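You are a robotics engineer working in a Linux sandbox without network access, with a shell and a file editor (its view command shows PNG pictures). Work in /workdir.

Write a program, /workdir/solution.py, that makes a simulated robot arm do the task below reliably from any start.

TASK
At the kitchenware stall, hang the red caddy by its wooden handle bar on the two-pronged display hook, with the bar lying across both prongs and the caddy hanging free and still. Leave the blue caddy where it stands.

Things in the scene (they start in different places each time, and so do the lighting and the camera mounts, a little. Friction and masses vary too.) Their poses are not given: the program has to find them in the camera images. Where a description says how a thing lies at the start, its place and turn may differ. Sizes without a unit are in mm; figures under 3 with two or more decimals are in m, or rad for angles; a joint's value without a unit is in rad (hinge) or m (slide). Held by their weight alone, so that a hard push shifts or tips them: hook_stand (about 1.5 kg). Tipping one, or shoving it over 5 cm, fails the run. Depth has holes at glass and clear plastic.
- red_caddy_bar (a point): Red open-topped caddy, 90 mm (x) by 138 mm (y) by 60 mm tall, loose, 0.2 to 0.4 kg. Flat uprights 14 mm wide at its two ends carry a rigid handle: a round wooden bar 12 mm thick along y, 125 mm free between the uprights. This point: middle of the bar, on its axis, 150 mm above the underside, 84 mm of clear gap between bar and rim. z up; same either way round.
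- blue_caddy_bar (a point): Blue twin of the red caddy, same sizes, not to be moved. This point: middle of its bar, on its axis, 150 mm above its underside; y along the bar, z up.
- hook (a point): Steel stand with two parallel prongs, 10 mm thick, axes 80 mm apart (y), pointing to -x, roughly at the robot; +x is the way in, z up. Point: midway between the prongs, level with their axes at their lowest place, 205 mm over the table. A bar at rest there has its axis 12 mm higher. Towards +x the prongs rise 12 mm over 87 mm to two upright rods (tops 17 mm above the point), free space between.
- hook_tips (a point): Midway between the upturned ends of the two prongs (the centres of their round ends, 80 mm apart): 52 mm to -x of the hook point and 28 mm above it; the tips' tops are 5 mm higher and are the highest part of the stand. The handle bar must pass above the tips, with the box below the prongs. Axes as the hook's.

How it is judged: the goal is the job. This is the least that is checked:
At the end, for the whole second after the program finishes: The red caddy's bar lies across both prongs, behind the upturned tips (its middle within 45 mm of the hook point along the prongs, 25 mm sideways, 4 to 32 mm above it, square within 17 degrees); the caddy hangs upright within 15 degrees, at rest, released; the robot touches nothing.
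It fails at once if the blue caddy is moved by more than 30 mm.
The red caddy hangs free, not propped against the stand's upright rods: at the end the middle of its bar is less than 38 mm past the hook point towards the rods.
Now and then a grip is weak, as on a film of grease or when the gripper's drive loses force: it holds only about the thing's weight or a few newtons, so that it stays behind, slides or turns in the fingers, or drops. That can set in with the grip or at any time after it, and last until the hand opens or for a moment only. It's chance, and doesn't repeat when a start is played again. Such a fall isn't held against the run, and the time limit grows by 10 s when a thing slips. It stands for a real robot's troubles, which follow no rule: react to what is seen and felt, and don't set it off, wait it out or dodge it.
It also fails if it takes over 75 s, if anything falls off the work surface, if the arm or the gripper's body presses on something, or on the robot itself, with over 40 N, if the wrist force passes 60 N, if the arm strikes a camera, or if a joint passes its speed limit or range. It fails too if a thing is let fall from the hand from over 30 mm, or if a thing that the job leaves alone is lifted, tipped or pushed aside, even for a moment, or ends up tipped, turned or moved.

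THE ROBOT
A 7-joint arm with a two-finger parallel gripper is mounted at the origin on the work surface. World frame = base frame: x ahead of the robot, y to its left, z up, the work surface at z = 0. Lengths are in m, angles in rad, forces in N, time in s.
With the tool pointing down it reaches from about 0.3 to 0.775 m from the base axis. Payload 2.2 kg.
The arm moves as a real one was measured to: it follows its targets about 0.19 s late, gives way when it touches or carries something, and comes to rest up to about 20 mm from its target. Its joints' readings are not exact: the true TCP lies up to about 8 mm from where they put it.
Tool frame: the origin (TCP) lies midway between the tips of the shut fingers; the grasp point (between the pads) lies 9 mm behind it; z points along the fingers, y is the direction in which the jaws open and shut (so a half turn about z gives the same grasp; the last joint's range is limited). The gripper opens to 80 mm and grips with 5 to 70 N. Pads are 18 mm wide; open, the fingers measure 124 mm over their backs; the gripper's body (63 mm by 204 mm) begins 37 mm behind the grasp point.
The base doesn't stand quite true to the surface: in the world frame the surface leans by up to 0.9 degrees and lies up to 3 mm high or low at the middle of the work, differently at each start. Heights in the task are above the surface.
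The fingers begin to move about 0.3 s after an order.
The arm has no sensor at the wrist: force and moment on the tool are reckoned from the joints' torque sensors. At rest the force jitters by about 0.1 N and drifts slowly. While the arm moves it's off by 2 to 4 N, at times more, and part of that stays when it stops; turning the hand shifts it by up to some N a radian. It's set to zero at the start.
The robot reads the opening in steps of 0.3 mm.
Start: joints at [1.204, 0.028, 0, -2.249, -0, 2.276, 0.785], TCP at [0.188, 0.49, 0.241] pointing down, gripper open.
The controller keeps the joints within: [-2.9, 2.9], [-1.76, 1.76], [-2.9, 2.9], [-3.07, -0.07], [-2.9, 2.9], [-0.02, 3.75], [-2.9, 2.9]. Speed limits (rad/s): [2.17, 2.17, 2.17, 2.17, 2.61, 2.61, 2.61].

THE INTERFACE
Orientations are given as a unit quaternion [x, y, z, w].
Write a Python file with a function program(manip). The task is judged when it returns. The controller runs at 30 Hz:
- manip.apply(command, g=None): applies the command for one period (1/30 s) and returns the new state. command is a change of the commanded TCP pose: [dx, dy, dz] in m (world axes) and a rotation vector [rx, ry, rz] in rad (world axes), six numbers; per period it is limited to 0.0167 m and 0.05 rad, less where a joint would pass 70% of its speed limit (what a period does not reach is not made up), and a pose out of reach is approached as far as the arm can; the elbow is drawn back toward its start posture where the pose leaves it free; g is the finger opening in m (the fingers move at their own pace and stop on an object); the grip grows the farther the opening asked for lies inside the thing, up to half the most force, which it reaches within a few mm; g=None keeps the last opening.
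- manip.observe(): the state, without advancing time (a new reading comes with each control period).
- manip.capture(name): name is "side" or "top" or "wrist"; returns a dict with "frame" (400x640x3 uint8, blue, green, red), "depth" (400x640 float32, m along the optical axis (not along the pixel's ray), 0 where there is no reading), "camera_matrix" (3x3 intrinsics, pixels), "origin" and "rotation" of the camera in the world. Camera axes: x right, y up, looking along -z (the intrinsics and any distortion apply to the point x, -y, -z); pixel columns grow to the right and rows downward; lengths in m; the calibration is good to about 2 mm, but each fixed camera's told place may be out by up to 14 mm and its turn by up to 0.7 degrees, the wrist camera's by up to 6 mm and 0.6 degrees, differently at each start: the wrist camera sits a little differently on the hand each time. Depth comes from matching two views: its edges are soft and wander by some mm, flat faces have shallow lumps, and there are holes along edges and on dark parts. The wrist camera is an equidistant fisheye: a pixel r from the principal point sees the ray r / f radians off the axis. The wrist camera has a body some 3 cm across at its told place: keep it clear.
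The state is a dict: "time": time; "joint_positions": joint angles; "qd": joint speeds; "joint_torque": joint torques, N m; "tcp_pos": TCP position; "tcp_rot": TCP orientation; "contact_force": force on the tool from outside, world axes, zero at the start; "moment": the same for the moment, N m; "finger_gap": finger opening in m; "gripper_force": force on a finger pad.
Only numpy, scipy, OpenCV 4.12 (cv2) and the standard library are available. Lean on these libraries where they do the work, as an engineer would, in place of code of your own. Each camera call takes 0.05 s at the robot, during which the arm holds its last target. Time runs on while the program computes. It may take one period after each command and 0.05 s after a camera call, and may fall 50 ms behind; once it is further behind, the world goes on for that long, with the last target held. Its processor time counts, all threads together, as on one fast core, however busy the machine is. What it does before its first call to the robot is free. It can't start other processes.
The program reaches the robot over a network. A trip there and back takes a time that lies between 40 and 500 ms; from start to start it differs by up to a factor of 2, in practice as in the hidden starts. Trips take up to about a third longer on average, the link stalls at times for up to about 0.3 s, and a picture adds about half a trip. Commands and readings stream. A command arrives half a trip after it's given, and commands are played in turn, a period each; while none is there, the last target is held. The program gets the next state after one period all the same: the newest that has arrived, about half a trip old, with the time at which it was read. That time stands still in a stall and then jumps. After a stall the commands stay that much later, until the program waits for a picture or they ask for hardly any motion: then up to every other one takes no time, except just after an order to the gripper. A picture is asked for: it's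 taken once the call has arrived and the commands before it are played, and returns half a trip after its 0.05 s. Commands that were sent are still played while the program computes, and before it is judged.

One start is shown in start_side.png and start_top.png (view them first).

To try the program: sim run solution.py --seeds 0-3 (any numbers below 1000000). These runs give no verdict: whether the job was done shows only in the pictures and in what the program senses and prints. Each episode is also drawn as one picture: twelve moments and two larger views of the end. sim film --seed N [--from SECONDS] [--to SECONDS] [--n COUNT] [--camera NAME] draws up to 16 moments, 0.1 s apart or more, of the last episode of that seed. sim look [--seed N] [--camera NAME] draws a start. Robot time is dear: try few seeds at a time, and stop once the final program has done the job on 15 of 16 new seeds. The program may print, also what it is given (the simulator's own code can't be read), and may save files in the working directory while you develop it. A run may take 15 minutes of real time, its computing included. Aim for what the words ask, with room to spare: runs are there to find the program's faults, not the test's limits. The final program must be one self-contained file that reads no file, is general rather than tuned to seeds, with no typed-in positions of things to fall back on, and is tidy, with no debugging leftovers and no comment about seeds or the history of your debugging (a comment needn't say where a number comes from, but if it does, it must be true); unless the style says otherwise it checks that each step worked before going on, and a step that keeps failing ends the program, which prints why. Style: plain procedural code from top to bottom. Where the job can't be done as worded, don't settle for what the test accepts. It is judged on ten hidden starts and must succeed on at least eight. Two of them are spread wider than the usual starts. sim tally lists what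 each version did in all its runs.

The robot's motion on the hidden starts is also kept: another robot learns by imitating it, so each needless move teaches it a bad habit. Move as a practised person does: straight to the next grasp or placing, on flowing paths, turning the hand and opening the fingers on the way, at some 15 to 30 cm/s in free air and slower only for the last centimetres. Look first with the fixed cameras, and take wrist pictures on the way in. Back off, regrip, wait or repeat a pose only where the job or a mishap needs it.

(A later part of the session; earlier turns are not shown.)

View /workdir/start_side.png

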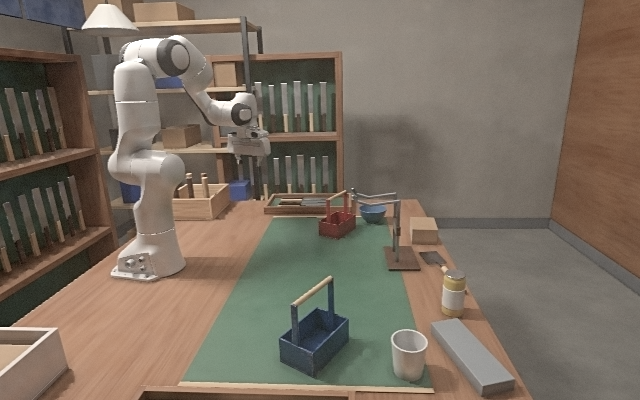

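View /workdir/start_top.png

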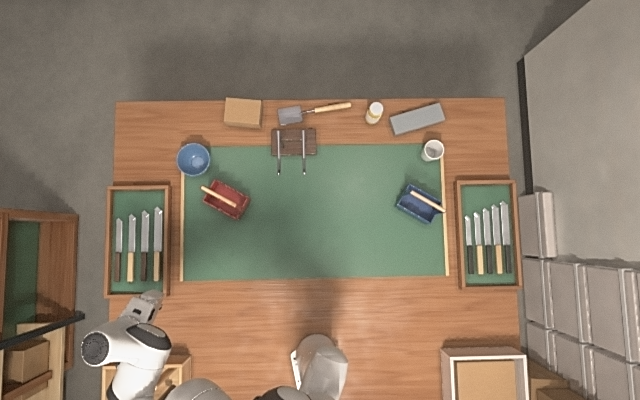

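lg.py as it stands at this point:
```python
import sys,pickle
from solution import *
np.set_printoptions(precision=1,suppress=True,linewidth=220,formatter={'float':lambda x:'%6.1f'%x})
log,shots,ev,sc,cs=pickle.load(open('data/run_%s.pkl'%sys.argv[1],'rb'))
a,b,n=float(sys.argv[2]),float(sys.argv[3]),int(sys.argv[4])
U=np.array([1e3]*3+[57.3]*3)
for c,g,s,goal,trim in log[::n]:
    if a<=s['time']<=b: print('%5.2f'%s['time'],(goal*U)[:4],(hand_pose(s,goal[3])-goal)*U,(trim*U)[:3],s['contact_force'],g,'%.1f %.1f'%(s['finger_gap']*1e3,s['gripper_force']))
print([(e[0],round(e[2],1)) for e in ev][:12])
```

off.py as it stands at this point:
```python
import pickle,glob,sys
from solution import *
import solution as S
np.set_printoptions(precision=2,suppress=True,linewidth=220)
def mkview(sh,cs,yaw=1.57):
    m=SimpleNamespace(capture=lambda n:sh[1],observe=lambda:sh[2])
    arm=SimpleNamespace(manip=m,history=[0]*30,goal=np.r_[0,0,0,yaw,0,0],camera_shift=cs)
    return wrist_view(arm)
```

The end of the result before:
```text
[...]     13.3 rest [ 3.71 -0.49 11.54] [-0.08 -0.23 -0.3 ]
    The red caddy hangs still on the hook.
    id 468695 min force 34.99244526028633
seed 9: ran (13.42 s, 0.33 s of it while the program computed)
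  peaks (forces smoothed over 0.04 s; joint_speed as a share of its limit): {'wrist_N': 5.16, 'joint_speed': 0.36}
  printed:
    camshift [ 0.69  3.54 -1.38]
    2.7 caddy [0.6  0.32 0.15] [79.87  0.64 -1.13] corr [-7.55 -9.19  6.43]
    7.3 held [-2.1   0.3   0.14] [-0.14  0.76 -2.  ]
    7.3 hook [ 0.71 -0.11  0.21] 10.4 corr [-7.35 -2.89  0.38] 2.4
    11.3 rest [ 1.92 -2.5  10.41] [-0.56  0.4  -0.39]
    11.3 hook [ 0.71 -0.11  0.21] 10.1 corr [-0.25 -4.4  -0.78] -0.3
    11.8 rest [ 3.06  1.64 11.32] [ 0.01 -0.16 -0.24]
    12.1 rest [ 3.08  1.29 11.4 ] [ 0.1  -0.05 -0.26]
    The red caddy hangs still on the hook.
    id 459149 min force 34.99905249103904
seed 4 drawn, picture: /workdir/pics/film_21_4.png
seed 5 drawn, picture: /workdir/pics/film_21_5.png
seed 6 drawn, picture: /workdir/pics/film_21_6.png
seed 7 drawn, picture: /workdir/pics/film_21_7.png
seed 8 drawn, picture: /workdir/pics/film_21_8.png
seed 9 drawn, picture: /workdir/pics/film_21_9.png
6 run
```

View /workdir/pics/film_21_7.png

```bash
cd /workdir; python3 lg.py 440432 5.6 8 2; rm data/run_410696.pkl; cat > t7.py <<'E'
from off import *
ims=[]
for f in sorted(glob.glob('data/run_*')):
    log,shots,ev,sc,cs=pickle.load(open(f,'rb'))
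    fr=shots[-1][1]['frame'];r=redness(fr)
    ims.append(np.hstack([fr[60:330,180:520],cv2.applyColorMap((r*637).astype('u1'),cv2.COLORMAP_TURBO)[60:330,180:520]]))
log,sh,_=pickle.load(open('data/exp_410696.pkl','rb'));fr=sh[7]['frame'];r=redness(fr)
ims.append(np.hstack([fr[60:330,230:570],cv2.applyColorMap((r*637).astype('u1'),cv2.COLORMAP_TURBO)[60:330,230:570]]))
cv2.imwrite('a.png',np.vstack([np.hstack(ims[i:i+2]) for i in range(0,10,2)]))
E
python3 t7.py
```

View /workdir/a.png

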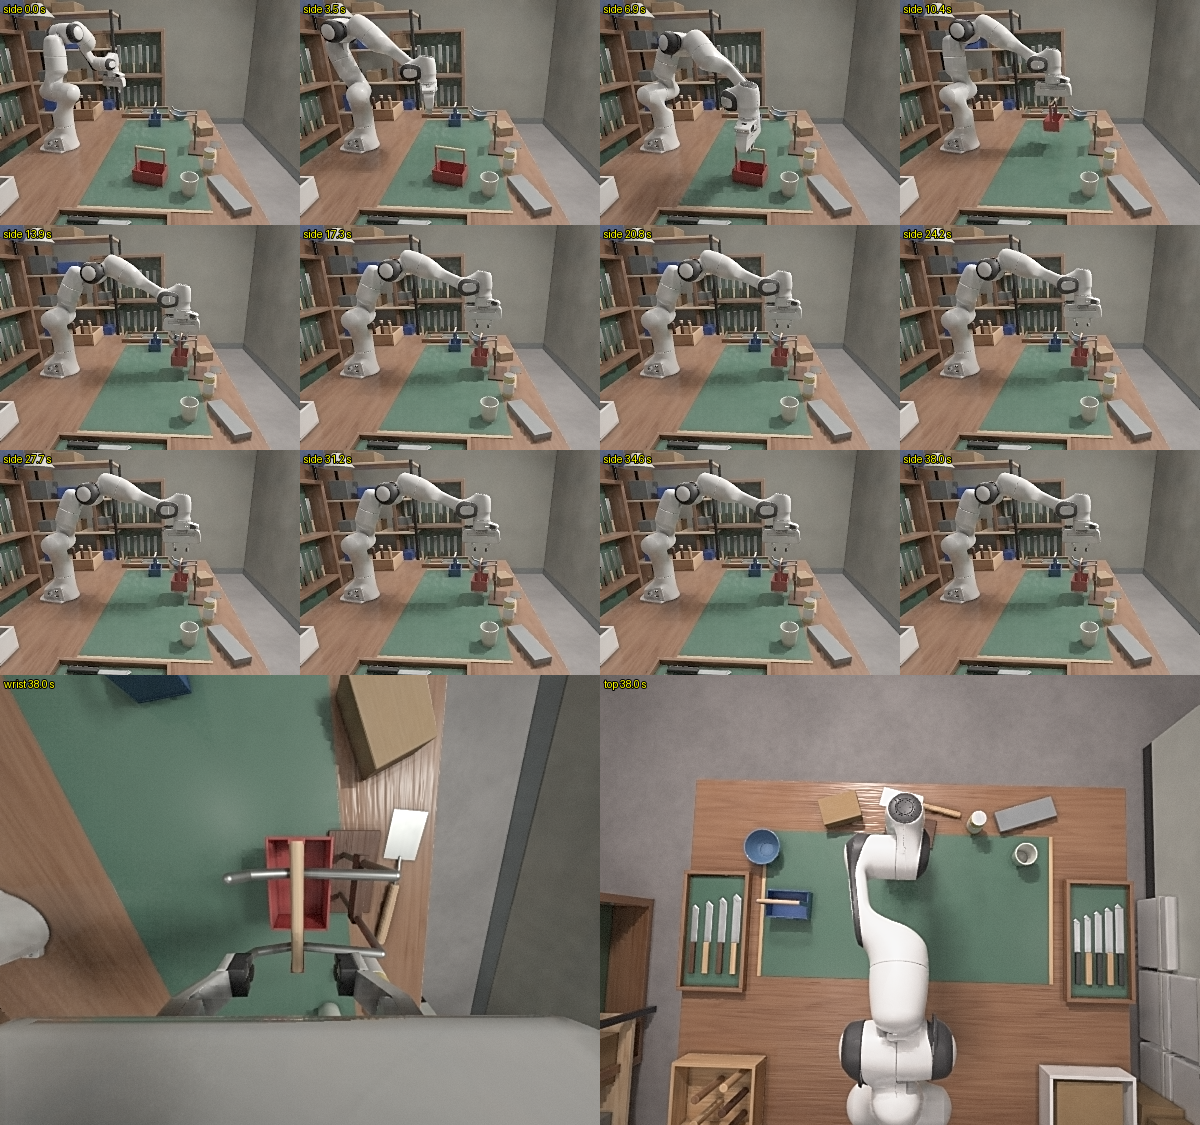

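```text
 5.63 [ 587.7 -318.2  158.1  148.8] [  -3.1    5.7   21.1   -0.7   -1.0   -0.1] [   5.3   -4.1    1.6] [   6.3    0.4   -0.8] 0.0 50.1 0.0
 5.73 [ 587.7 -318.2  158.1  148.8] [  -3.1    4.8   11.8   -0.6   -1.4   -0.2] [   5.7   -4.4    1.5] [   4.7    0.3    0.1] 0.0 50.1 0.0
 5.81 [ 587.7 -318.2  158.1  148.8] [  -2.8    4.2    6.3   -0.5   -1.6   -0.3] [   6.0   -4.8    1.6] [   5.5    0.4    0.2] 0.0 50.1 0.0
 5.88 [ 587.7 -318.2  158.1  148.8] [  -2.5    3.7    2.6   -0.4   -1.6   -0.3] [   6.2   -5.1    1.7] [   6.0    0.2    0.9] 0.0 50.1 0.0
 5.94 [ 587.7 -318.2  158.1  148.8] [  -2.0    3.2    0.2   -0.3   -1.6   -0.3] [   6.3   -5.3    1.9] [   3.3   -0.4    0.3] 0.0 50.1 0.0
 6.00 [ 587.7 -318.2  158.1  148.8] [  -1.5    2.8   -1.0   -0.2   -1.5   -0.3] [   6.3   -5.5    2.1] [   5.1    0.5   -1.0] 0.0 50.1 0.0
 6.08 [ 587.7 -318.2  158.1  148.8] [  -0.9    2.2   -1.5    0.0   -1.3   -0.3] [   6.3   -5.6    2.3] [   6.1   -0.2   -1.6] None 50.1 0.0
 6.14 [ 587.7 -318.2  158.1  148.8] [  -0.2    1.6   -1.4    0.2   -1.2   -0.3] [   6.3   -5.6    2.3] [   5.8   -0.3   -1.2] None 49.4 0.0
 6.20 [ 587.7 -318.2  158.1  148.8] [   0.4    1.0   -1.3    0.3   -1.0   -0.2] [   6.3   -5.6    2.3] [   6.3    0.0   -0.7] None 45.4 0.0
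 6.27 [ 587.7 -318.2  158.1  148.8] [   0.9    0.4   -1.3    0.4   -0.9   -0.2] [   6.3   -5.6    2.3] [   5.8   -0.3    1.3] None 39.2 0.0
 6.33 [ 587.7 -318.2  158.1  148.8] [   1.2   -0.0   -1.4    0.6   -0.8   -0.2] [   6.3   -5.6    2.3] [   5.0   -2.1    1.8] None 33.4 0.0
 6.38 [ 587.7 -318.2  158.1  148.8] [   1.3   -0.4   -1.6    0.6   -0.7   -0.2] [   6.3   -5.6    2.3] [   4.5   -2.3    2.0] None 28.6 0.0
 6.47 [ 587.7 -318.2  158.1  148.8] [   1.5   -0.8   -2.0    0.8   -0.6   -0.2] [   6.3   -5.6    2.3] [   4.4   -0.8    0.6] None 18.4 0.0
 6.54 [ 587.7 -318.2  158.1  148.8] [   1.6   -0.9   -2.2    1.0   -0.6   -0.2] [   6.3   -5.6    2.3] [   4.4   -0.3    2.2] None 11.9 6.7
 6.60 [ 587.7 -318.2  158.1  148.8] [   1.8   -0.9   -2.4    1.1   -0.6   -0.2] [   6.3   -5.6    2.3] [   3.7    0.6    4.1] None 11.3 34.9
 6.67 [ 587.7 -318.2  160.7  148.8] [   1.9   -1.0   -5.0    1.2   -0.6   -0.2] [   6.1   -5.5    2.7] [   4.5   -0.2    2.9] None 11.3 34.9
 6.72 [ 587.7 -318.2  165.8  148.8] [   2.1   -1.2  -10.0    1.3   -0.6   -0.2] [   5.8   -5.4    3.0] [   5.4   -0.6    2.4] None 11.3 34.9
 6.78 [ 587.7 -318.2  173.5  148.8] [   2.2   -1.3  -17.8    1.4   -0.6   -0.3] [   5.6   -5.2    3.2] [   6.0   -0.3    2.6] None 11.6 11.1
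 6.86 [ 587.6 -318.1  183.9  148.8] [   2.5   -1.5  -28.2    1.6   -0.6   -0.3] [   5.3   -5.1    3.5] [   6.3   -0.3    1.6] None 11.6 9.3
 6.92 [ 587.2 -317.5  196.9  148.6] [   3.0   -2.3  -41.2    1.8   -0.6   -0.3] [   5.1   -5.0    3.7] [   6.4   -0.8    0.5] None 11.6 9.3
 7.00 [ 585.9 -315.7  212.3  148.2] [   4.5   -4.4  -56.4    2.3   -0.6   -0.3] [   4.9   -4.8    3.8] [   6.0   -1.1   -0.7] None 11.6 9.3
 7.07 [ 582.3 -310.7  228.5  147.1] [   8.8  -10.0  -70.9    3.5   -0.4   -0.2] [   4.7   -4.6    3.9] [   5.7    0.1   -1.5] None 11.6 9.3
 7.14 [ 576.0 -301.8  240.5  145.0] [  16.6  -19.8  -78.3    5.5   -0.0   -0.1] [   4.3   -4.4    3.9] [   6.3   -0.1   -3.3] None 11.6 9.3
 7.20 [ 568.4 -291.2  248.1  142.5] [  25.4  -31.4  -79.5    7.8    0.4    0.0] [   3.8   -4.0    3.8] [   5.4   -0.4    1.0] None 9.9 9.3
 7.26 [ 560.4 -279.9  253.1  139.9] [  34.6  -43.2  -74.2   10.2    0.8    0.1] [   3.1   -3.5    3.7] [   5.9   -1.1   -1.3] 0.05 3.1 0.0
 7.34 [ 560.4 -279.9  253.1  139.9] [  34.8  -42.0  -55.5    9.3    1.0    0.0] [   2.7   -3.2    3.6] [   4.4    1.2   -2.2] 0.05 0.3 0.0
 7.40 [ 560.4 -279.9  253.1  139.9] [  34.1  -39.6  -40.6    8.1    1.1   -0.1] [   2.7   -3.2    3.6] [   4.4   -1.0   -1.8] 0.05 0.3 0.0
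 7.47 [ 560.4 -279.9  253.1  139.9] [  31.5  -34.3  -22.5    6.0    1.3   -0.3] [   2.7   -3.2    3.6] [   6.4   -2.5    0.2] 0.05 0.3 0.0
 7.54 [ 560.4 -279.9  253.1  139.9] [  26.9  -26.9   -9.9    3.7    1.4   -0.4] [   2.7   -3.2    3.6] [   5.8   -0.9    0.5] 0.05 0.3 0.0
 7.59 [ 560.4 -279.9  253.1  139.9] [  23.0  -20.7   -3.1    2.6    1.4   -0.6] [   2.7   -3.2    3.6] [   3.9    0.6    0.2] 0.05 0.3 0.0
 7.67 [ 560.4 -279.9  253.1  139.9] [  18.0  -12.8    2.6    1.6    1.3   -0.7] [   2.7   -3.2    3.6] [   4.5   -0.4   -1.1] 0.05 0.3 0.0
[('survey', 0.0), ('camera_shift', 4.7), ('fit_caddy', 4.7), ('pick', 6.6), ('search_bar', 8.0), ('fit_caddy', 9.2), ('pick', 11.0), ('carry', 13.5), ('fit_caddy', 13.9), ('fit_hook', 13.9), ('hang', 16.3), ('let_go', 17.7)]
```

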